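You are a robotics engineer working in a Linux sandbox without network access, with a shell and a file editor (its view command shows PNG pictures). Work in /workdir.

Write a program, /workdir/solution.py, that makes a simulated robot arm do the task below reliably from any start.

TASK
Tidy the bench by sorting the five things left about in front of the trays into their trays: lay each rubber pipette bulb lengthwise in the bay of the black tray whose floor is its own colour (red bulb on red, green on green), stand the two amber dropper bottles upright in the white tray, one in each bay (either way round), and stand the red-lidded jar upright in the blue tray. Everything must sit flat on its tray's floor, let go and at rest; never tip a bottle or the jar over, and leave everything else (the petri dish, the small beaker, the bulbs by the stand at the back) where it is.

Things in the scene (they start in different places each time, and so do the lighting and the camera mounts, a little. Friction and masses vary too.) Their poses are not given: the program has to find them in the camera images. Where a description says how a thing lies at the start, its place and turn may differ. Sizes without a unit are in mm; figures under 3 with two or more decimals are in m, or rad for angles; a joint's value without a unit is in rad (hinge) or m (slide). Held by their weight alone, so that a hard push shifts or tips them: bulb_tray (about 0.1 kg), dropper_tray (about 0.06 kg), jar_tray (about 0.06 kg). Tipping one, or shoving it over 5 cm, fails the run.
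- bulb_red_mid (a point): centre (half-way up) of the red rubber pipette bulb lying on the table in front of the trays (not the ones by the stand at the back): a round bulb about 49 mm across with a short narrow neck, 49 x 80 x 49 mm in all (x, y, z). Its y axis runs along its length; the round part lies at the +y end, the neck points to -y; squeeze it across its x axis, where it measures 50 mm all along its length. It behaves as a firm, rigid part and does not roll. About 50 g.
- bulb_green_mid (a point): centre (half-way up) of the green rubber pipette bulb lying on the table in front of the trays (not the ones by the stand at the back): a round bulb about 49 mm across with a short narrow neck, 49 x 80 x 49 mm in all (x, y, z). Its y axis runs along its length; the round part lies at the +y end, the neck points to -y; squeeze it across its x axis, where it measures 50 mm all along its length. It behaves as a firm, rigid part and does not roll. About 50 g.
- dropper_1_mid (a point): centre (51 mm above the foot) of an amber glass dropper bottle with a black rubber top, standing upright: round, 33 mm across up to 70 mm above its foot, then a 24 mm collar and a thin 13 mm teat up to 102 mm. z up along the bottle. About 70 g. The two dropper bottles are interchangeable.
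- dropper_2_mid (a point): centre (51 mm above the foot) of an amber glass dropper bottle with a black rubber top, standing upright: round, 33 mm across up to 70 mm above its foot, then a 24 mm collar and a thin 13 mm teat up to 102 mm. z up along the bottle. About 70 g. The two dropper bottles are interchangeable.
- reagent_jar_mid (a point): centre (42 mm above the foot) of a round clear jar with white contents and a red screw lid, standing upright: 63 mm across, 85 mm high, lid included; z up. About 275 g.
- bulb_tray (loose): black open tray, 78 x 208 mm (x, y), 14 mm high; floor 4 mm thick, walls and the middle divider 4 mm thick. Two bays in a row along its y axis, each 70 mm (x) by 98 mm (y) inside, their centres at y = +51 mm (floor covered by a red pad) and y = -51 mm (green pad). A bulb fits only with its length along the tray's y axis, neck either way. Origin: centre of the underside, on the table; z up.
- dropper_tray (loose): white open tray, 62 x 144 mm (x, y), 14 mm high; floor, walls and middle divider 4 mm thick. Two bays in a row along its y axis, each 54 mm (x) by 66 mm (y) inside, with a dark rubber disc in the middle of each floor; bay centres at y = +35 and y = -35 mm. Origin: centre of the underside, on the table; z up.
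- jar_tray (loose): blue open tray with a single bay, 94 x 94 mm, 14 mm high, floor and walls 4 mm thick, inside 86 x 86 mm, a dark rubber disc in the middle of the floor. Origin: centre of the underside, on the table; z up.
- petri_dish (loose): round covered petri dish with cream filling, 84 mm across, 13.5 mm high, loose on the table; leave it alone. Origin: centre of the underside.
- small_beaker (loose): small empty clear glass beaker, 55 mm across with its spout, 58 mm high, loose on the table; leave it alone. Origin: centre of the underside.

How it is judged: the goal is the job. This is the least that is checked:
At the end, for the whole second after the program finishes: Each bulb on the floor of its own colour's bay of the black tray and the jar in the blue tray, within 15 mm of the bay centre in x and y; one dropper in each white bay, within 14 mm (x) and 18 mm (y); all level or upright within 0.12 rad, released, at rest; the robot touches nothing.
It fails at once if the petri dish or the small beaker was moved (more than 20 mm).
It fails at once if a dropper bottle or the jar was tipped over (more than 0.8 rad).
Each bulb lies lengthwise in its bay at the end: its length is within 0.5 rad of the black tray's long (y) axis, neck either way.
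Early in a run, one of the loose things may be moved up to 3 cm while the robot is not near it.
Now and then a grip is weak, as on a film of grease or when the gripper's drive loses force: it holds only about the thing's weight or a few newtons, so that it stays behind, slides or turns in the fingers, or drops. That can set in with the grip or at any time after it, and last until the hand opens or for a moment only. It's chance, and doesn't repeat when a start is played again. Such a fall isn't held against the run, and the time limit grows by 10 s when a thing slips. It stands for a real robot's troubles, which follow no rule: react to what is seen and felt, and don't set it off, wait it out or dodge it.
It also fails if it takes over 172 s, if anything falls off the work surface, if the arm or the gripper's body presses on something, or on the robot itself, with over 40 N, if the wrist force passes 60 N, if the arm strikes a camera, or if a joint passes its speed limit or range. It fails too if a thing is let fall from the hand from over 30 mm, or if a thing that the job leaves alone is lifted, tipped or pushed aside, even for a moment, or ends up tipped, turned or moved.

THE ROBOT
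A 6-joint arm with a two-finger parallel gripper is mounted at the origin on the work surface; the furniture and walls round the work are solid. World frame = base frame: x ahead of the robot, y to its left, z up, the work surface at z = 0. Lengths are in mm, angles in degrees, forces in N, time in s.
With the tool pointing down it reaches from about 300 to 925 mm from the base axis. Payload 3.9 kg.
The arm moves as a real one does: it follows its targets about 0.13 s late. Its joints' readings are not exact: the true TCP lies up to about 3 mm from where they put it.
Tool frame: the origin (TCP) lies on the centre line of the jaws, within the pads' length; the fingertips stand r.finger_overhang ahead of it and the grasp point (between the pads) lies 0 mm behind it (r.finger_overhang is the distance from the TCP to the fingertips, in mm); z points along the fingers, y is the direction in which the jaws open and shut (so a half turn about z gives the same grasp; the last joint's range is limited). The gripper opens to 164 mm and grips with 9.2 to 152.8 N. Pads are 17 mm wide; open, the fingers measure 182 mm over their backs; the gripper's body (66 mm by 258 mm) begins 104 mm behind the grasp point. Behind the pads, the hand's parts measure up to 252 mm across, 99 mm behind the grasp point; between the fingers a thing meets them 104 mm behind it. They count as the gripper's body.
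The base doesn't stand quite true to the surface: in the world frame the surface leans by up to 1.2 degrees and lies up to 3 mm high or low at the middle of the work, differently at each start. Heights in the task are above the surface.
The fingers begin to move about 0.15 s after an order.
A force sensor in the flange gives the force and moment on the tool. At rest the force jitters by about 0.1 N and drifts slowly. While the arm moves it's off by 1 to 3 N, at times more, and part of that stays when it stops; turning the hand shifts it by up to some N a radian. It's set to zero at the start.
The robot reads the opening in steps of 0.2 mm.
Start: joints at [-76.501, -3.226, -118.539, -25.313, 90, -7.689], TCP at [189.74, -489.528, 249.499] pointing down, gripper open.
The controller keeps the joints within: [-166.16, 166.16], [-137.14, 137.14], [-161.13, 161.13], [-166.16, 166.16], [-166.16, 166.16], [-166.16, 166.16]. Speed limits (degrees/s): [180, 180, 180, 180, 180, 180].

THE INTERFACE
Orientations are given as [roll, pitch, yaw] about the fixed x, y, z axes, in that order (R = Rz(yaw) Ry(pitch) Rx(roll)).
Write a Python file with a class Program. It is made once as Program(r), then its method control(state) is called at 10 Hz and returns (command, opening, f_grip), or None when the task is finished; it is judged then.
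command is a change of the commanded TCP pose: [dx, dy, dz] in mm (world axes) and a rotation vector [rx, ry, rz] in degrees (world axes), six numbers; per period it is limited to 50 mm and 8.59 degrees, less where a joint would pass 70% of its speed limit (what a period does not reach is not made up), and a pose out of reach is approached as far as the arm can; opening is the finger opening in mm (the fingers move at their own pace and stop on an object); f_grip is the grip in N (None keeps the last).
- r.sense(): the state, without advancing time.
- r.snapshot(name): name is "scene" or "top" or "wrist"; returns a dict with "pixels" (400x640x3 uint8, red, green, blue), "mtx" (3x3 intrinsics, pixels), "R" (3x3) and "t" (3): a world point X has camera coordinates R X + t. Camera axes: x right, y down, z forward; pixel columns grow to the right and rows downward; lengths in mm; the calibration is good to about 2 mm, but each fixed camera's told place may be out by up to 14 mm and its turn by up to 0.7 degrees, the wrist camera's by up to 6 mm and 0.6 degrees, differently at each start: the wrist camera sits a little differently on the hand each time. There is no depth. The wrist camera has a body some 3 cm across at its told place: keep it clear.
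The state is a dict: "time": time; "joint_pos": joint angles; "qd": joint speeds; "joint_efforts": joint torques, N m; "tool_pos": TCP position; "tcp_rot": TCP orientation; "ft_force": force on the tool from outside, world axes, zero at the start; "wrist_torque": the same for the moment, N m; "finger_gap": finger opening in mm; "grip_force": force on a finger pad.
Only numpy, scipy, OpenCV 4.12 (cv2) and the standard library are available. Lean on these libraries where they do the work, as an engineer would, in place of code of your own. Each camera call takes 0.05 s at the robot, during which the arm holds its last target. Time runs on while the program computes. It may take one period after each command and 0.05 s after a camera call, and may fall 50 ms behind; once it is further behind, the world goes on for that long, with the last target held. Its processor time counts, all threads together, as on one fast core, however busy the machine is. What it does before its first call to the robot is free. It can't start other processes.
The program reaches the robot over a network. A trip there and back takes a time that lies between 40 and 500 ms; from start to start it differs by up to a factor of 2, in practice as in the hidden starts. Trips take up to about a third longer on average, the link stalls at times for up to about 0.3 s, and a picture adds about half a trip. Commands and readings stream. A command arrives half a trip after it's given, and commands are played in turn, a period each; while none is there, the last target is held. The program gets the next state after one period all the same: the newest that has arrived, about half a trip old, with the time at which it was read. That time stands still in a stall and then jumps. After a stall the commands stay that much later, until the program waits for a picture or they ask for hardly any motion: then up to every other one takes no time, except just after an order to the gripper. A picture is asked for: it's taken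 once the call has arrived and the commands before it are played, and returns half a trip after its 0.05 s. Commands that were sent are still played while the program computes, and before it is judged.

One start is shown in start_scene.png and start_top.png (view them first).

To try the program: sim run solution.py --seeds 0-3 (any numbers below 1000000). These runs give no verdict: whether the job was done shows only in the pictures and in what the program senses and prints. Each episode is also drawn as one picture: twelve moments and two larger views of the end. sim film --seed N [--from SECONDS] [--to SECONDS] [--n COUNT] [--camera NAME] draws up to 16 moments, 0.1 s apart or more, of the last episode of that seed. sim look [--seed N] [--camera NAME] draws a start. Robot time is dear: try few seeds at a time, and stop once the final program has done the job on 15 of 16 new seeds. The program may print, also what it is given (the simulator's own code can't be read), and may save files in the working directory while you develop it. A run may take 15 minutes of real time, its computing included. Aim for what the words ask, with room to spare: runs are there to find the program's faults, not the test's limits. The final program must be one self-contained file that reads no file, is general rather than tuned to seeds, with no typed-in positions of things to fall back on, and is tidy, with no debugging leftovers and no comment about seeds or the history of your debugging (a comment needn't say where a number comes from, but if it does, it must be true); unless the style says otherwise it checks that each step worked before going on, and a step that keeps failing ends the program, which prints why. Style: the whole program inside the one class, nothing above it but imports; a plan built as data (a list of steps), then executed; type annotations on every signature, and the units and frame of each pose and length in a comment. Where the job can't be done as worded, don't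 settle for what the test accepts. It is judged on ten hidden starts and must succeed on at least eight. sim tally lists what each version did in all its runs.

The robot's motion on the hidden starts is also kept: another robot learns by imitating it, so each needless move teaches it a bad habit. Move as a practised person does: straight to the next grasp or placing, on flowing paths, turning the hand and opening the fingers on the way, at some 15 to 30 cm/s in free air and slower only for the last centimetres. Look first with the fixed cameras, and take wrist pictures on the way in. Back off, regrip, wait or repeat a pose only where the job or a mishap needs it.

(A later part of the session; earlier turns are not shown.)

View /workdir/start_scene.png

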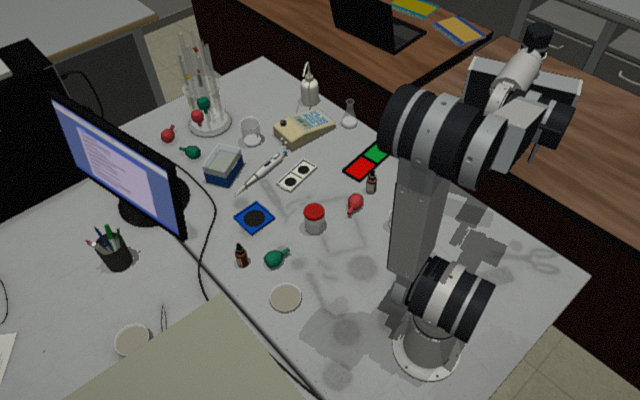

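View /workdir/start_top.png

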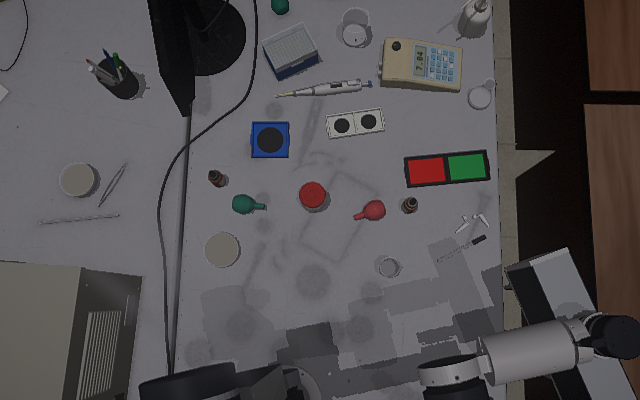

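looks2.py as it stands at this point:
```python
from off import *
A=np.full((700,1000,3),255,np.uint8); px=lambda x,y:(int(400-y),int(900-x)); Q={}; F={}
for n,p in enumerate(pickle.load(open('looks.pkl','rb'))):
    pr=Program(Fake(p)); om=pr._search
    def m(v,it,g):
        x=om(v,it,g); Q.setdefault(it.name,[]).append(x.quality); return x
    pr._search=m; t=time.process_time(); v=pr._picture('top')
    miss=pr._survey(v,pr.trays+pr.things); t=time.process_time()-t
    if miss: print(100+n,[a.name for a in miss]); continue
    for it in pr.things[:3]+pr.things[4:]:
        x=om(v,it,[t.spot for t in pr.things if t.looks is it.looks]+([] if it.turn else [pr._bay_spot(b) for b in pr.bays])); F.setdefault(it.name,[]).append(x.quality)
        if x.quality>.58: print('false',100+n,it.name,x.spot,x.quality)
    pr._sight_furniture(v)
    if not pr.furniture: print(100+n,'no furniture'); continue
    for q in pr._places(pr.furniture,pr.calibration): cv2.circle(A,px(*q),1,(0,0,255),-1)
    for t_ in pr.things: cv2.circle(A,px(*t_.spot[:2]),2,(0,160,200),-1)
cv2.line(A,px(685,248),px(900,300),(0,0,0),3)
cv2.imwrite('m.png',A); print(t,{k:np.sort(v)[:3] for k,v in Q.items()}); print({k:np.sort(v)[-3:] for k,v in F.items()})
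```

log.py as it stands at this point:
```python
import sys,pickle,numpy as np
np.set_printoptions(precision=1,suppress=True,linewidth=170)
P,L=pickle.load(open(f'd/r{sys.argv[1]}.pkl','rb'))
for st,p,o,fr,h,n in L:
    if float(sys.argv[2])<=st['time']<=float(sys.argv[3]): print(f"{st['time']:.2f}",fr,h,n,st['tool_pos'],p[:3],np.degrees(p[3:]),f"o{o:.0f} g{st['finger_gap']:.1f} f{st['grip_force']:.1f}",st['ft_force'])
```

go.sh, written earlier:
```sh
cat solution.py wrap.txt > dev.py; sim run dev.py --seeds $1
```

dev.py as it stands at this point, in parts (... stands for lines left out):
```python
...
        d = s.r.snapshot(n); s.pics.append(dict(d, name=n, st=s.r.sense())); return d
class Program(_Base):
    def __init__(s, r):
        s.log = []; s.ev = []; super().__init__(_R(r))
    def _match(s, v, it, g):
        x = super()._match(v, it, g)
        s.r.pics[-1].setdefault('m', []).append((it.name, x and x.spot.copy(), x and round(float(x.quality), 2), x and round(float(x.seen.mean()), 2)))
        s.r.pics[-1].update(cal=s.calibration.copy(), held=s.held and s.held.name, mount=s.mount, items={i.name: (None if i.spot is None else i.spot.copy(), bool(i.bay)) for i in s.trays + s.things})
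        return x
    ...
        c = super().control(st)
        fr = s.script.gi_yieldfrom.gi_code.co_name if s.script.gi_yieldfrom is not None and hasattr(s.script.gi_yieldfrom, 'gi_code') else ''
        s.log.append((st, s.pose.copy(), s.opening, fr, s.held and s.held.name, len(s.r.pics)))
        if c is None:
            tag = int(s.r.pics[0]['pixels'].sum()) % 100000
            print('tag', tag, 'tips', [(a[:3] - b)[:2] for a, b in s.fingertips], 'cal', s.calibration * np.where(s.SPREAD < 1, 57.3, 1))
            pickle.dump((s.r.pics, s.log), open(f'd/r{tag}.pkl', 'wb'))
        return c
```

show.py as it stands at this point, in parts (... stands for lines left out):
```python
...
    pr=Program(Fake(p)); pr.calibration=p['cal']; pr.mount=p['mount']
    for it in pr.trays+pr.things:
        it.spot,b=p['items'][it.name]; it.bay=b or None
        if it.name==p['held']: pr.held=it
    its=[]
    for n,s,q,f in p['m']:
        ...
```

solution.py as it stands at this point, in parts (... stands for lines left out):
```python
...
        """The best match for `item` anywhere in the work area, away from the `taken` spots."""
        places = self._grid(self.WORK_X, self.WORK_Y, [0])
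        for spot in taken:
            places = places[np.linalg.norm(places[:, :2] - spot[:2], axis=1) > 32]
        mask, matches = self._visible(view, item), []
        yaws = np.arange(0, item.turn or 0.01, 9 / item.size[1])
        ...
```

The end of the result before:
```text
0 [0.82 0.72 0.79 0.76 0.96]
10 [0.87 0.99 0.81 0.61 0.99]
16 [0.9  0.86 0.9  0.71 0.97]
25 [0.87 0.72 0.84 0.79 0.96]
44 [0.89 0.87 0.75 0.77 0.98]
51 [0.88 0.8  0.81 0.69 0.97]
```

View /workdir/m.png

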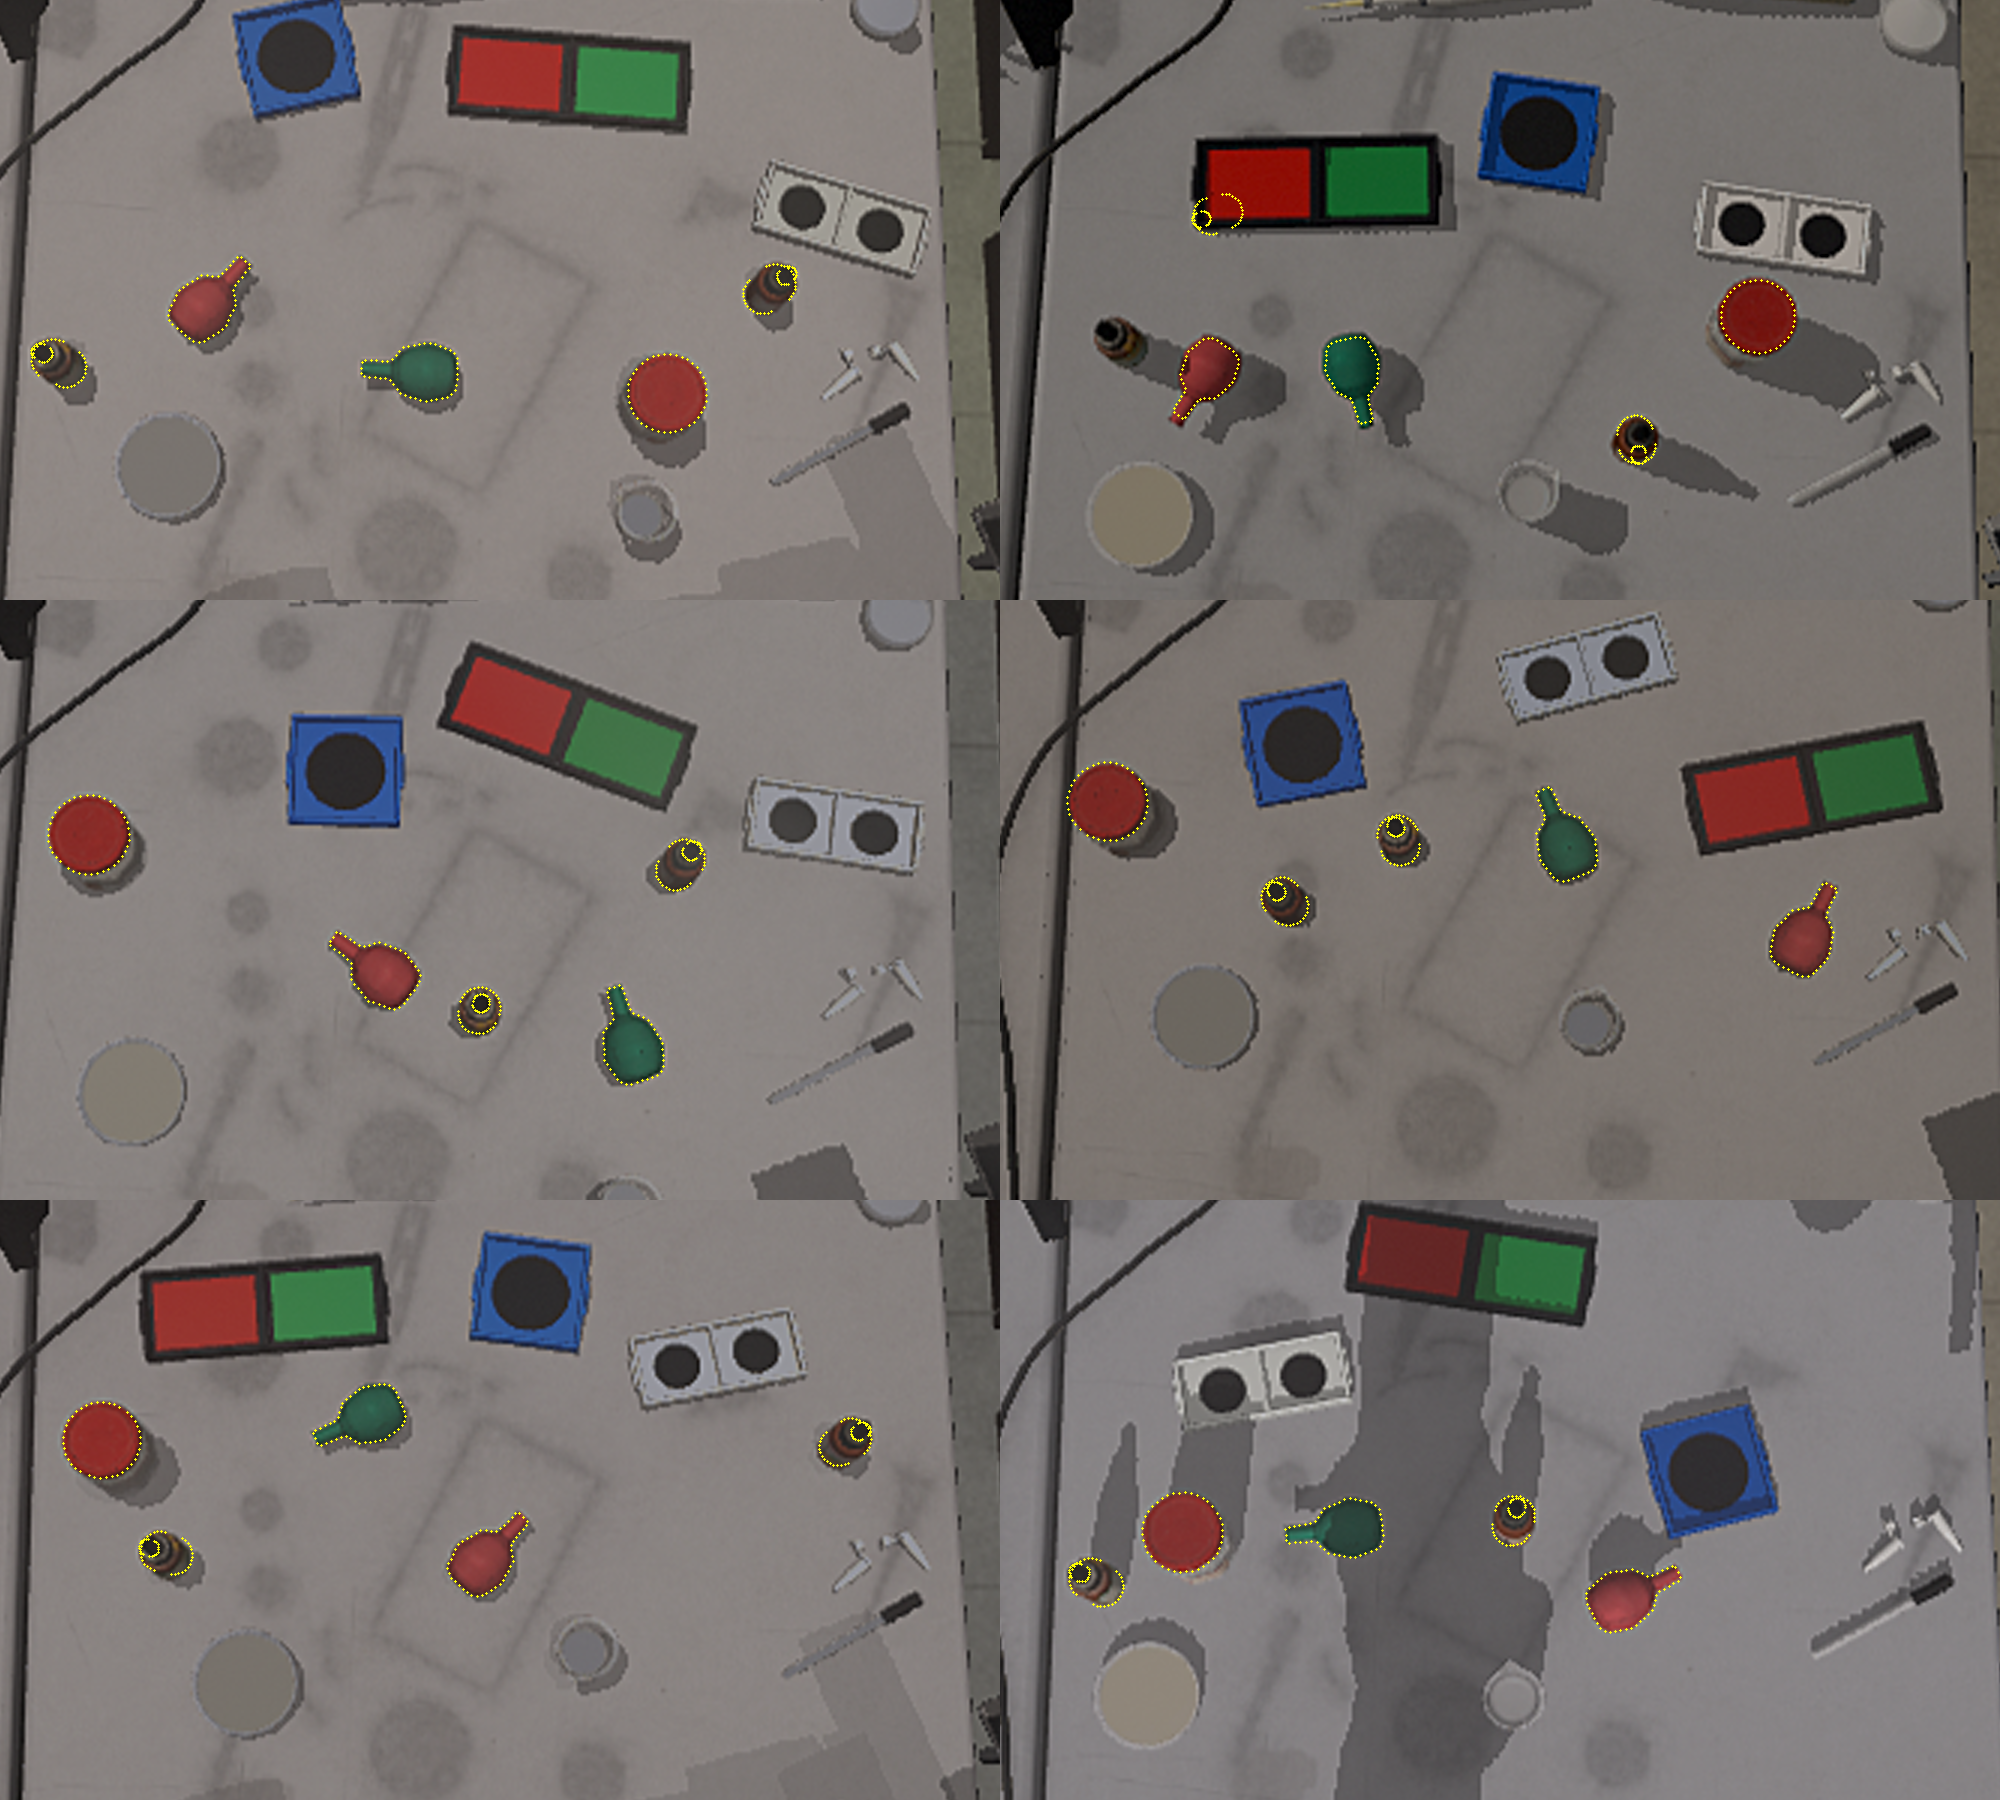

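```bash
cd /workdir; sed -i 's/spot\[:2\], axis=1) > 32\]/spot[:2], axis=1) > 50]/' solution.py; python3 -c "
import pickle,numpy as np
Ls=pickle.load(open('looks.pkl','rb'))
for n,p in enumerate(Ls):
  c=-p['R'].T@p['t']
  if np.linalg.norm(c-[265,-85,1360])>120: print(n,c.round()); p.update(R=Ls[6]['R'],t=Ls[6]['t'])
pickle.dump(Ls,open('looks.pkl','wb'))"; python3 looks2.py | grep -v 'false.*jar'
python3 - <<'E'
s=open('wrap.txt').read()
s=s.replace("def _match(s, v, it, g):\n        x = super()._match(v, it, g)","def _search(s, v, it, g): return s.rec(it, super()._search(v, it, g))\n    def _follow(s, v, it, g): return s.rec(it, super()._follow(v, it, g))\n    def _note(s, v, it, m):\n        super()._note(v, it, m)\n        if it.bay: s.fin[it.name] = (it.spot - s._bay_spot(it.bay))[:2], round(float(m.quality), 2)\n    def _set_down(s, step):\n        yield from super()._set_down(step); s.ev.append(round(float(s.pose[2] - s._grip_pose(step.thing, s._bay_spot(step.bay), s.FLOOR)[2]), 1))\n    def rec(s, it, x):")
s=s.replace("s.ev = [];","s.ev = []; s.fin = {};").replace("round(float(x.seen.mean()), 2)","round(float(x.seen), 2)")
s=s.replace("        if c is None:\n            tag = int(s.r.pics[0]['pixels'].sum()) % 100000\n","        if len(s.log) == 1: s.tag = int(s.r.pics[0]['pixels'].sum()) % 100000; print('tag', s.tag)\n        if c is None:\n            tag = s.tag\n")
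s=s.replace("print('tag', tag, 'tips', [(a[:3] - b)[:2] for a, b in s.fingertips], 'cal', s.calibration * np.where(s.SPREAD < 1, 57.3, 1))","print('touch', s.ev, 'pics', len(s.r.pics), 'tips', len(s.fingertips), 'furn', len(s.furniture), 'bench', s.calibration[12:] * [1, 57, 57]); print(*[f'{k} {v[0]} {v[1]}' for k, v in s.fin.items()])")
open('wrap.txt','w').write(s)
s=open('show.py').read(); s=s.replace("pr.held=it","pr.held=it; it.sag=0"); open('show.py','w').write(s)
E
bash go.sh 6-11
```

```text
10 [ 692. -195. 1495.]
23 [ 272. -224. 1365.]
123 no furniture
0.9717565649999926 {'black tray': array([0.91, 0.94, 0.94]), 'white tray': array([0.94, 0.96, 0.96]), 'blue tray': array([0.89, 0.94, 0.94]), 'red bulb': array([0.82, 0.85, 0.86]), 'green bulb': array([0.72, 0.72, 0.8 ]), 'dropper 1': array([0.75, 0.8 , 0.8 ]), 'dropper 2': array([0.69, 0.71, 0.76]), 'jar': array([0.95, 0.96, 0.97])}
{'red bulb': array([0.55, 0.55, 0.55]), 'green bulb': array([0.55, 0.55, 0.55]), 'dropper 1': array([0.53, 0.55, 0.55]), 'jar': array([0.41, 0.42, 0.42])}
seed 6: ran (49.89 s, 0.51 s of it while the program computed)
  peaks (forces smoothed over 0.04 s; joint_speed as a share of its limit): {'wrist_N': 13.85, 'joint_speed': 0.48}
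  printed:
    tag 34849
    Done: all five things have been seen in their bays.
    touch [-4.0, -4.0, -2.2, -4.1, -4.1] pics 15 tips 2 furn 61 bench [-0.9 -0.4  0.2]
    dropper 1 [-3.1  1.7] 0.83 green bulb [ 0.1 -1.4] 0.77 dropper 2 [-1.5  1.6] 0.76 jar [0.7 1.1] 0.97 red bulb [-1.8 -0.6] 0.69
seed 7: stopped at 16.62 s: the arm or the gripper's body pressed on something with over 40 N (gripper body/arm wrist3 on monitor_c1) (16.62 s, 0.41 s of it while the program computed)
  peaks (forces smoothed over 0.04 s; joint_speed as a share of its limit): {'wrist_N': 44.12, 'joint_speed': 0.38}
  printed:
    tag 53762
seed 8: ran (51.33 s, 0.59 s of it while the program computed)
  peaks (forces smoothed over 0.04 s; joint_speed as a share of its limit): {'wrist_N': 17.37, 'joint_speed': 0.34}
  printed:
    tag 49908
    At 38.2 s the dropper 1 slipped in the fingers.
    Done: all five things have been seen in their bays.
    touch [-2.6, -0.0, -1.2, -1.2, -1.2] pics 15 tips 2 furn 59 bench [-1.9 -0.5 -0. ]
    red bulb [-2.   0.6] 0.75 jar [ 2.6 -0.8] 1.0 green bulb [-0.1  0.9] 0.7 dropper 1 [-1.5 -0.3] 0.96 dropper 2 [-3.   0.7] 0.97
seed 9: ran (42.57 s, 0.47 s of it while the program computed)
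  peaks (forces smoothed over 0.04 s; joint_speed as a share of its limit): {'wrist_N': 20.26, 'joint_speed': 0.39}
  printed:
    tag 41595
    Done: all five things have been seen in their bays.
    touch [-2.0, -4.4, -1.3, -1.7, -1.4] pics 13 tips 2 furn 52 bench [-2.5 -0.4 -0.1]
    green bulb [-0.6  0.4] 0.73 dropper 2 [ 1.6 -1.1] 0.91 red bulb [-2.3 -0.9] 0.67 dropper 1 [-1.9  1.1] 0.94 jar [ 1.9 -0. ] 1.0
seed 10: ran (49.4 s, 0.67 s of it while the program computed)
  peaks (forces smoothed over 0.04 s; joint_speed as a share of its limit): {'wrist_N': 14.36, 'joint_speed': 0.44}
  printed:
    tag 7477
    At 21.1 s the red bulb slipped in the fingers.
    Done: all five things have been seen in their bays.
    touch [-1.9, -3.6, -3.7, 0.7, -2.0] pics 15 tips 2 furn 59 bench [-2.5 -0.4  0. ]
    dropper 1 [-6.  -0.8] 0.83 dropper 2 [-1.9 -0.9] 0.83 red bulb [-5.8  2.6] 0.66 green bulb [ 5.6 -2.9] 0.64 jar [ 0.8 -0.5] 0.98
seed 11: ran (43.31 s, 0.44 s of it while the program computed)
  peaks (forces smoothed over 0.04 s; joint_speed as a share of its limit): {'wrist_N': 22.07, 'joint_speed': 0.38}
  printed:
    tag 16779
    Done: all five things have been seen in their bays.
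    touch [1.9, 0.1, 1.2, 5.1, 1.0] pics 15 tips 2 furn 69 bench [-3.3 -0.1 -0.6]
    dropper 1 [-2.5  0.9] 0.93 green bulb [ 2.7 -0.1] 0.76 dropper 2 [-0.7 -0.7] 0.97 jar [ 3.1 -1.4] 1.0 red bulb [ 1.8 -2.1] 0.81
seed 6 drawn, picture: /workdir/pics/film_17_6.png
seed 7 drawn, picture: /workdir/pics/film_17_7.png
seed 8 drawn, picture: /workdir/pics/film_17_8.png
seed 9 drawn, picture: /workdir/pics/film_17_9.png
seed 10 drawn, picture: /workdir/pics/film_17_10.png
seed 11 drawn, picture: /workdir/pics/film_17_11.png
6 run
```

View /workdir/pics/film_17_7.png

```bash
cd /workdir; python3 show.py 7477; python3 log.py 7477 18.5 25; echo;  python3 log.py 49908 37 41
```

View /workdir/m.png

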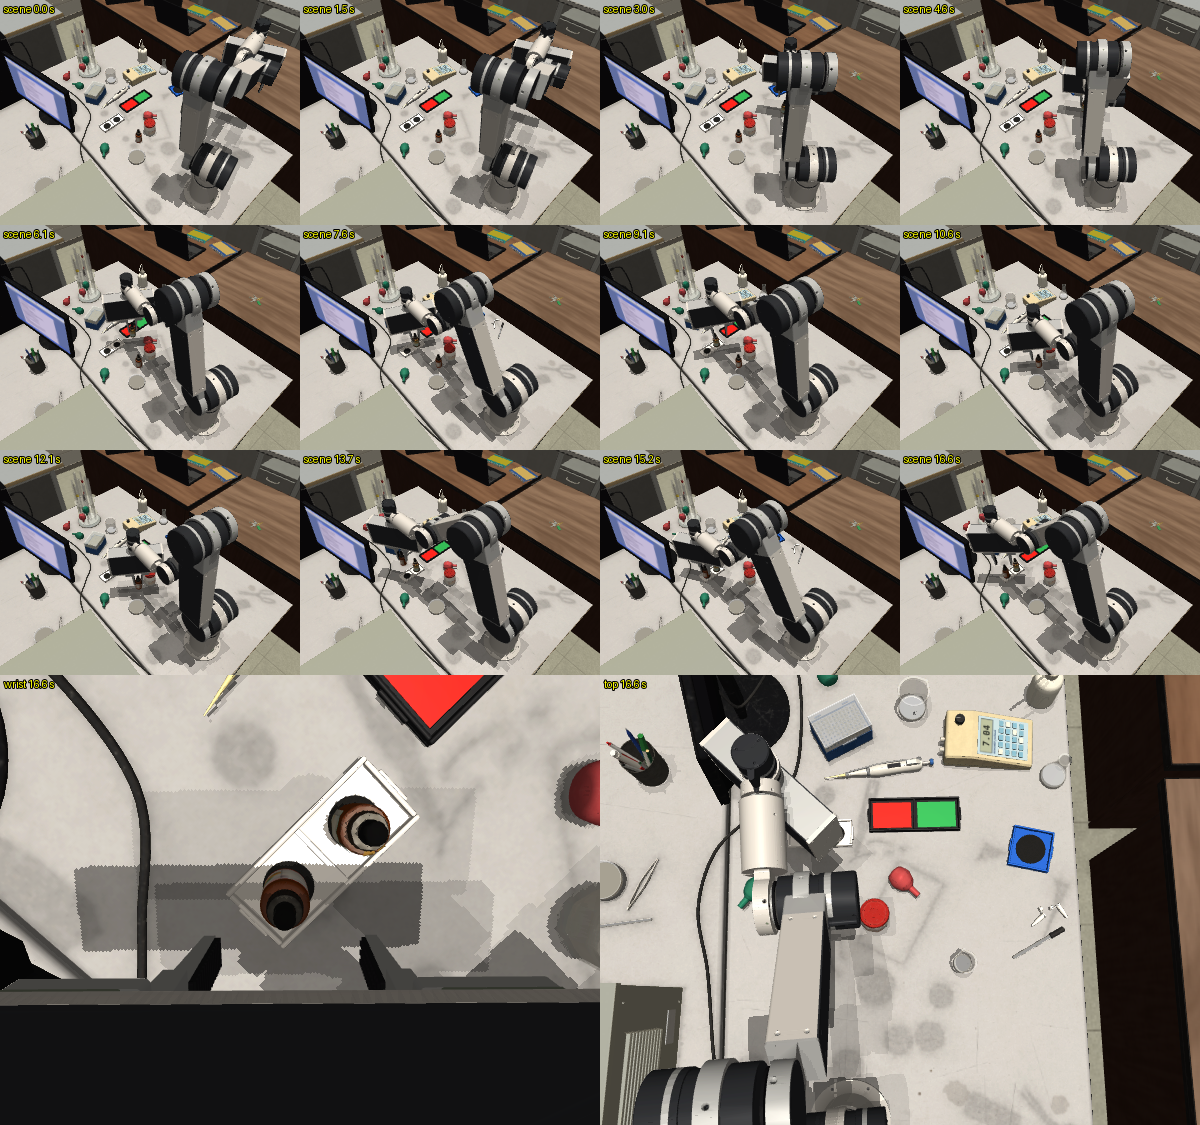

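```text
2 2.7 [('black tray', array([ 593.15, -391.99,    6.15]), 1.0, 0.57), ('green bulb', array([ 533.96, -227.1 ,    2.14]), 0.96, 1.0), ('dropper 1', array([ 449.77, -330.72,    0.  ]), 0.89, 1.0)]
3 6.9 [('white tray', array([663.18,  40.34,   0.11]), 1.0, 0.46), ('blue tray', array([ 616.8 , -107.13,    0.06]), 0.98, 1.0)]
4 11.5 [('dropper 2', array([537.44, 230.05,   0.  ]), 0.89, 1.0)]
5 14.7 [('white tray', array([662.51,  41.07,   0.16]), 1.0, 0.27), ('red bulb', array([516.57,  62.39,   0.45]), 0.86, 1.0)]
6 18.8 [('red bulb', array([518.32,  61.22,   0.41]), 0.96, 1.0)]
7 23.5 [('red bulb', array([519.7 ,  60.14,   0.41]), 0.96, 1.0)]
8 25.1 [('blue tray', array([ 616.29, -109.78,    0.06]), 0.99, 0.96), ('green bulb', array([ 530.25, -224.52,    2.11]), 0.92, 0.58), ('jar', array([416.22, -85.21,   0.  ]), 0.99, 0.9)]
9 28.3 [('white tray', array([663.45,  39.1 ,   0.11]), 0.28, 0.04), ('blue tray', array([ 616.76, -108.07,    0.06]), 0.98, 0.45), ('red bulb', array([522.24,  60.61,   0.4 ]), 0.74, 1.0), ('dropper 1', array([669.43,   2.08,   0.43]), 0.76, 1.0), ('dropper 2', array([662.07,  67.73,   0.61]), 0.72, 0.71)]
10 32.9 [('white tray', array([662.07,  38.94,   0.12]), 0.99, 0.25), ('red bulb', array([519.41,  61.43,   0.41]), 0.95, 1.0), ('dropper 1', array([662.07,   3.49,   0.43]), 0.79, 1.0), ('dropper 2', array([656.32,  69.08,   0.61]), 0.78, 1.0)]
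11 36.8 [('black tray', array([ 593.26, -390.38,    6.15]), 0.99, 0.54)]
12 40.4 [('black tray', array([ 591.48, -390.57,    6.15]), 0.99, 0.64), ('red bulb', array([ 598.74, -342.91,   -0.09]), 0.54, 1.0), ('green bulb', array([ 532.27, -225.58,    2.16]), 0.98, 1.0)]
13 43.7 [('black tray', array([ 595.59, -391.15,    6.13]), 0.99, 0.21)]
14 48.0 [('black tray', array([ 592.03, -385.72,    6.16]), 0.98, 0.51), ('white tray', array([661.18,  44.33,   0.1 ]), 0.86, 0.21), ('blue tray', array([ 615.83, -107.95,    0.06]), 0.97, 0.38), ('red bulb', array([ 597.61, -338.14,   -0.03]), 0.66, 1.0), ('green bulb', array([ 593.49, -444.38,    2.76]), 0.64, 1.0), ('dropper 1', array([662.58,   5.63,   0.43]), 0.83, 1.0), ('dropper 2', array([655.29,  74.61,   0.61]), 0.83, 1.0), ('jar', array([ 617.47, -108.5 ,   -0.57]), 0.98, 1.0)]
18.57 _grasp None 7 [549.5  65.3 140.8] [517.1  62.2 136.4] [115.6] o74 g74.0 f0.0 [ 2.8 -0.8 -0.3]
18.94 _grasp None 7 [517.6  62.3 140.3] [517.6  61.8 126.2] [114.9] o74 g74.0 f0.0 [ 4.2 -1.  -0.1]
19.04 _grasp None 7 [517.3  62.2 140.1] [518.   61.4 109.3] [114.1] o74 g74.0 f0.0 [ 4.1 -1.  -0.2]
19.14 _grasp None 7 [517.6  62.1 138.5] [518.3  61.2  88.9] [113.8] o74 g74.0 f0.0 [ 4.3 -0.6  1.1]
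19.24 _grasp None 7 [518.1  61.8 131.6] [518.3  61.2  68.6] [113.8] o74 g74.0 f0.0 [ 4.4 -1.1  2.2]
19.32 _grasp None 7 [518.5  61.6 122.2] [518.3  61.2  51.7] [113.8] o74 g74.0 f0.0 [ 4.2 -0.8  1.9]
19.43 _grasp None 7 [519.   61.2 101.9] [518.3  61.2  40.2] [113.8] o74 g74.0 f0.0 [ 4.7 -0.8  1.8]
19.54 _grasp None 7 [519.   61.   80.5] [518.3  61.2  34.1] [113.8] o74 g74.0 f0.0 [ 4.3 -1.1  0.5]
19.63 _grasp None 7 [518.7  61.   63.5] [518.3  61.2  31.5] [113.8] o74 g74.0 f0.0 [ 4.2 -1.2 -0.6]
19.72 _grasp None 7 [518.4  60.9  50.9] [518.3  61.2  30.1] [113.8] o74 g74.0 f0.0 [ 5.1 -0.7 -1.2]
19.83 _grasp None 7 [518.2  61.   39.6] [518.3  61.2  30.1] [113.8] o0 g74.0 f0.0 [ 4.4 -1.   0.2]
19.94 _grasp None 7 [518.3  60.9  34.1] [518.3  61.2  30.1] [113.8] o0 g74.0 f0.0 [ 4.4 -1.3 -0.3]
20.03 _grasp None 7 [518.4  61.   31.8] [518.3  61.2  30.1] [113.8] o0 g74.0 f0.0 [ 4.5 -1.3  0. ]
20.14 _grasp None 7 [518.4  61.   30.8] [518.3  61.2  30.1] [113.8] o0 g73.8 f0.0 [ 4.8 -0.6  0.1]
20.24 _grasp None 7 [518.5  60.9  30.6] [518.3  61.2  30.1] [113.8] o0 g63.6 f0.0 [ 4.6 -1.1  0.8]
20.34 _grasp None 7 [518.4  60.9  30.5] [518.3  61.2  30.1] [113.8] o0 g49.3 f0.5 [ 5.2 -1.   0.2]
20.44 _carry red bulb 7 [518.4  61.   30.5] [518.3  61.2  34.1] [113.8] o0 g49.0 f12.0 [ 3.9 -0.8  2.4]
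20.54 _carry red bulb 7 [518.4  60.9  30.5] [518.3  61.2  45.9] [113.8] o0 g49.0 f12.0 [ 3.6 -0.8  3. ]
20.64 _carry red bulb 7 [518.5  60.9  30.5] [518.3  61.2  65.7] [113.8] o0 g49.0 f12.0 [ 3.9 -0.8  3.4]
20.74 _carry red bulb 7 [517.5  61.   31.6] [518.3  61.2  85.4] [113.8] o0 g49.0 f12.0 [ 5.2 -1.4 -1.7]
20.84 _carry red bulb 7 [516.7  61.   38.5] [519.2  56.7  97.2] [113.4] o0 g49.0 f12.0 [ 4.3 -1.2 -3.1]
20.94 _carry red bulb 7 [517.   61.   53.1] [521.9  43.5 101.2] [112.4] o0 g49.0 f2.6 [ 4.6 -1.2 -1.4]
21.03 _carry red bulb 7 [517.6  60.9  70.3] [526.4  21.4 101.2] [110.6] o0 g46.9 f0.0 [ 4.4 -0.1  0.4]
21.13 _recover red bulb 7 [518.4  59.1  86.6] [529.1   8.1 101.2] [109.6] o0 g16.9 f0.0 [4.2 0.8 1.5]
21.23 _recover red bulb 7 [519.8  52.4  95.7] [530.2   2.6 101.2] [109.2] o0 g2.6 f0.0 [4.  0.5 1. ]
21.33 _recover red bulb 7 [523.2  35.8  99.8] [530.2   2.6 101.2] [109.2] o0 g0.4 f0.0 [ 4.5 -1.4  1.5]
21.44 _recover red bulb 7 [526.9  17.9 101.2] [530.2   2.6 101.2] [109.2] o0 g0.4 f0.0 [ 5.  -1.8 -0.3]
21.53 _recover red bulb 7 [528.9   8.2 101.4] [530.2   2.6 101.2] [109.2] o0 g0.4 f0.0 [ 5.  -2.  -0.7]
21.64 _recover red bulb 7 [529.8   3.6 101.3] [530.2   2.6 101.2] [109.2] o0 g0.4 f0.0 [ 4.  -1.4  0.3]
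21.73 _recover red bulb 7 [530.    2.8 101.3] [530.2   2.6 101.2] [109.2] o0 g0.4 f0.0 [ 4.5 -1.  -0.1]
21.83 _recover red bulb 7 [530.1   2.6 101.3] [530.2   2.6 101.2] [109.2] o0 g0.4 f0.0 [ 4.1 -1.1 -0.1]
21.93 _recover None 7 [530.1   2.6 101.3] [530.2   2.6 101.2] [109.2] o74 g0.4 f0.0 [ 4.1 -1.3  0.2]
22.03 _recover None 7 [530.2   2.6 101.3] [530.2   2.6 101.2] [109.2] o74 g0.4 f0.0 [ 4.3 -1.  -0.2]
22.14 _recover None 7 [530.2   2.5 101.4] [530.2   2.6 101.2] [109.2] o74 g0.4 f0.0 [ 4.4 -1.1  0. ]
22.24 _recover None 7 [530.2   2.5 101.4] [530.2   2.6 101.2] [109.2] o74 g0.7 f0.0 [ 4.2 -1.   0. ]
22.34 _recover None 7 [530.2   2.5 101.4] [530.2   2.6 101.2] [109.2] o74 g10.8 f0.0 [ 4.5 -1.2 -0. ]
22.44 _recover None 7 [530.3   2.5 101.4] [530.2   2.6 101.2] [109.2] o74 g25.2 f0.0 [ 4.4 -1.  -0.2]
22.53 _recover None 7 [530.3   2.5 101.4] [530.2   2.6 101.2] [109.2] o74 g38.6 f0.0 [ 4.3 -0.9  0.3]
22.63 _recover None 7 [530.2   2.5 101.4] [530.2   2.6 101.2] [109.2] o74 g53.6 f0.0 [ 4.2 -1.4 -0.2]
22.74 _recover None 7 [530.2   2.5 101.4] [530.2   2.6 104.4] [109.2] o74 g69.2 f0.0 [ 4.6 -1.3  0.1]
22.83 _recover None 7 [530.3   2.4 101.4] [530.2   2.6 114.1] [109.2] o74 g73.3 f0.0 [ 4.6 -1.1  0. ]
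22.94 _recover None 7 [530.2   2.5 101.4] [530.2   2.6 127. ] [109.2] o74 g74.0 f0.0 [ 4.1 -0.9  0.1]
23.04 _recover None 7 [529.8   2.5 102.3] [530.2   2.6 136.6] [109.2] o74 g74.0 f0.0 [ 4.4 -1.1 -1.4]
23.13 _recover None 7 [529.8   2.5 107.6] [530.2   2.6 139.8] [109.2] o74 g74.0 f0.0 [ 4.3 -1.1 -1.2]
23.24 _reach None 8 [530.1   2.5 119. ] [528.1   1.  139.8] [108.1] o74 g74.0 f0.0 [ 4.3 -1.7 -0.5]
23.70 _reach None 8 [530.1   2.5 139.7] [521.8  -4.  139.8] [104.9] o87 g74.0 f0.0 [ 4.7 -1.  -0.7]
23.81 _reach None 8 [530.1   2.4 139.8] [511.3 -12.1 139.7] [99.5] o87 g74.0 f0.0 [ 4.6 -1.  -1.1]
23.90 _reach None 8 [529.8   1.4 140.6] [498.7 -22.  139.7] [93.1] o87 g74.0 f0.0 [ 6.  -0.3  0.3]
24.00 _reach None 8 [525.5  -1.7 140.4] [486.1 -31.8 139.6] [86.7] o87 g74.2 f0.0 [ 5.7 -0.2 -0.4]
24.10 _reach None 8 [517.6  -7.8 140.3] [473.4 -41.6 139.5] [80.3] o87 g83.5 f0.0 [ 5.7 -0.8  0.6]
24.20 _reach None 8 [506.8 -16.4 140.3] [460.8 -51.4 139.4] [73.9] o87 g86.6 f0.0 [ 4.2 -1.3  0.1]
24.31 _reach None 8 [493.5 -26.8 140.3] [448.2 -61.3 139.4] [67.4] o87 g87.0 f0.0 [ 5.3 -1.8  0.5]
24.40 _reach None 8 [482.1 -35.7 140.2] [435.6 -71.1 139.3] [61.] o87 g87.0 f0.0 [ 4.3 -1.9 -0.1]
24.50 _reach None 8 [469.5 -45.6 140.2] [425.1 -79.3 139.2] [55.7] o87 g87.0 f0.0 [ 3.7 -3.3  0.3]
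24.58 _reach None 8 [459.  -53.8 140.1] [418.8 -84.2 139.2] [52.5] o87 g87.0 f0.0 [ 4.1 -2.  -0.3]
24.71 _reach None 8 [443.7 -66.1 140.3] [416.7 -85.8 139.2] [51.4] o87 g87.0 f0.0 [ 4.1 -2.7  0.3]
24.80 _grasp None 9 [433.2 -74.3 140.3] [416.6 -85.8 135.7] [51.4] o87 g87.0 f0.0 [ 3.3 -2.8  0.2]

37.09 _grasp None 11 [ 458.5 -100.7   51.6] [ 458.6 -100.1   45.5] [-6.6] o0 g57.1 f0.0 [ 6.2 -0.2 -0.3]
37.19 _grasp None 11 [ 458.7 -100.7   48.2] [ 458.6 -100.1   45.5] [-6.6] o0 g57.1 f0.0 [ 7.2 -0.5  0.2]
37.28 _grasp None 11 [ 458.7 -100.7   46.8] [ 458.6 -100.1   45.5] [-6.6] o0 g57.1 f0.0 [ 6.7 -0.3 -0.4]
37.40 _grasp None 11 [ 458.8 -100.7   46.3] [ 458.6 -100.1   45.5] [-6.6] o0 g51.0 f0.0 [ 6.7 -0.2 -0.2]
37.50 _grasp None 11 [ 458.8 -100.7   46.2] [ 458.6 -100.1   45.5] [-6.6] o0 g37.3 f0.0 [ 6.4 -0.3 -0. ]
37.59 _carry dropper 1 11 [ 458.7 -100.6   46.1] [ 458.6 -100.1   49.5] [-6.6] o0 g31.9 f12.0 [ 6.4 -0.6  0.9]
37.69 _carry dropper 1 11 [ 458.8 -100.7   46.2] [ 458.6 -100.1   61.8] [-6.6] o0 g31.9 f12.0 [ 5.8 -0.1  1.8]
37.80 _carry dropper 1 11 [ 458.7 -100.6   46.1] [ 458.6 -100.1   82.2] [-6.6] o0 g31.9 f2.9 [ 6.4 -0.8  0. ]
37.90 _carry dropper 1 11 [ 458.2 -100.4   46.6] [ 458.6 -100.1  106.8] [-6.6] o0 g31.9 f2.8 [ 7.  -0.9 -0.8]
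37.99 _carry dropper 1 11 [ 457.2 -100.1   50.6] [ 460.6 -104.3  131.3] [-7.] o0 g31.9 f2.8 [ 6.9  0.1 -2.1]
38.08 _carry dropper 1 11 [ 457.3 -100.1   61.2] [ 466.6 -116.9  151.7] [-8.1] o0 g31.9 f2.8 [ 6.2 -0.4 -1.8]
38.19 _recover dropper 1 11 [ 457.8 -100.3   81.5] [ 470.2 -124.5  164. ] [-8.8] o0 g23.2 f2.4 [ 7.8 -0.9 -2.4]
38.30 _recover dropper 1 11 [ 458.7 -101.   105.3] [ 471.7 -127.6  169.1] [-9.1] o0 g11.7 f0.0 [ 5.9  0.7 -0.7]
38.38 _recover dropper 1 11 [ 460.5 -104.   122.4] [ 471.7 -127.6  169.1] [-9.1] o0 g2.4 f0.0 [6.2 1.4 0.4]
38.49 _recover dropper 1 11 [ 465.8 -114.3  146.3] [ 471.7 -127.6  169.1] [-9.1] o0 g0.4 f0.0 [ 7.4 -0.1  0.7]
38.60 _recover dropper 1 11 [ 469.6 -122.3  160.7] [ 471.7 -127.6  169.1] [-9.1] o0 g0.4 f0.0 [ 6.8 -0.8  1.6]
38.69 _recover dropper 1 11 [ 471.  -125.7  166.5] [ 471.7 -127.6  169.1] [-9.1] o0 g0.4 f0.0 [ 6.5 -0.4  0.3]
38.79 _recover dropper 1 11 [ 471.2 -127.   168.3] [ 471.7 -127.6  169.1] [-9.1] o0 g0.4 f0.0 [ 6.3 -0.3  0.1]
38.90 _recover dropper 1 11 [ 471.3 -127.5  168.8] [ 471.7 -127.6  169.1] [-9.1] o0 g0.4 f0.0 [ 5.8 -0.  -0.3]
39.00 _recover None 11 [ 471.5 -127.7  169.1] [ 471.7 -127.6  169.1] [-9.1] o57 g0.4 f0.0 [ 6.   0.1 -0.4]
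39.08 _recover None 11 [ 471.6 -127.9  169.2] [ 471.7 -127.6  169.1] [-9.1] o57 g0.4 f0.0 [ 6.3 -0.  -0.3]
39.17 _recover None 11 [ 471.6 -127.9  169.4] [ 471.7 -127.6  169.1] [-9.1] o57 g0.4 f0.0 [ 6.2  0.2 -0.1]
39.29 _recover None 11 [ 471.7 -128.   169.5] [ 471.7 -127.6  169.1] [-9.1] o57 g0.4 f0.0 [ 6.2  0.2 -0.2]
39.40 _recover None 11 [ 471.7 -128.1  169.5] [ 471.7 -127.6  169.1] [-9.1] o57 g5.4 f0.0 [ 6.2  0.4 -0.1]
39.49 _recover None 11 [ 471.7 -128.1  169.6] [ 471.7 -127.6  169.1] [-9.1] o57 g17.8 f0.0 [ 6.   0.3 -0.1]
39.59 _recover None 11 [ 471.8 -128.1  169.6] [ 471.7 -127.6  169.1] [-9.1] o57 g32.5 f0.0 [ 6.3  0.4 -0.2]
39.69 _recover None 11 [ 471.7 -128.1  169.6] [ 471.7 -127.6  166.6] [-9.1] o57 g47.3 f0.0 [ 6.1  0.1 -0.2]
39.80 _recover None 11 [ 471.8 -128.1  169.6] [ 471.7 -127.6  159.2] [-9.1] o57 g56.0 f0.0 [ 6.   0.1 -0.3]
39.80 _recover None 11 [ 471.8 -128.1  169.6] [ 471.7 -127.6  149.4] [-9.1] o57 g56.0 f0.0 [ 6.   0.1 -0.3]
39.99 _recover None 11 [ 471.9 -128.1  169.6] [ 471.7 -127.6  142. ] [-9.1] o57 g57.1 f0.0 [ 5.8  0.4 -0.5]
40.09 _recover None 11 [ 472.6 -128.4  169. ] [ 471.7 -127.6  139.5] [-9.1] o57 g57.1 f0.0 [ 6.4 -0.3  0.7]
40.20 _reach None 12 [ 472.6 -128.4  164.5] [ 470.6 -125.5  139.5] [-9.4] o57 g57.1 f0.0 [ 6.2 -0.3  1.2]
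40.73 _reach None 12 [ 471.9 -128.1  140.3] [ 467.3 -118.9  139.5] [-10.2] o57 g57.1 f0.0 [6.3 0.2 0.3]
40.82 _reach None 12 [ 471.9 -128.1  140.2] [ 462.9 -110.2  139.5] [-11.4] o57 g57.1 f0.0 [ 6.4 -0.2  0.1]
40.93 _reach None 12 [ 471.2 -127.6  139.7] [ 459.6 -103.7  139.5] [-12.2] o57 g57.1 f0.0 [ 6.8 -1.3 -0.3]
```

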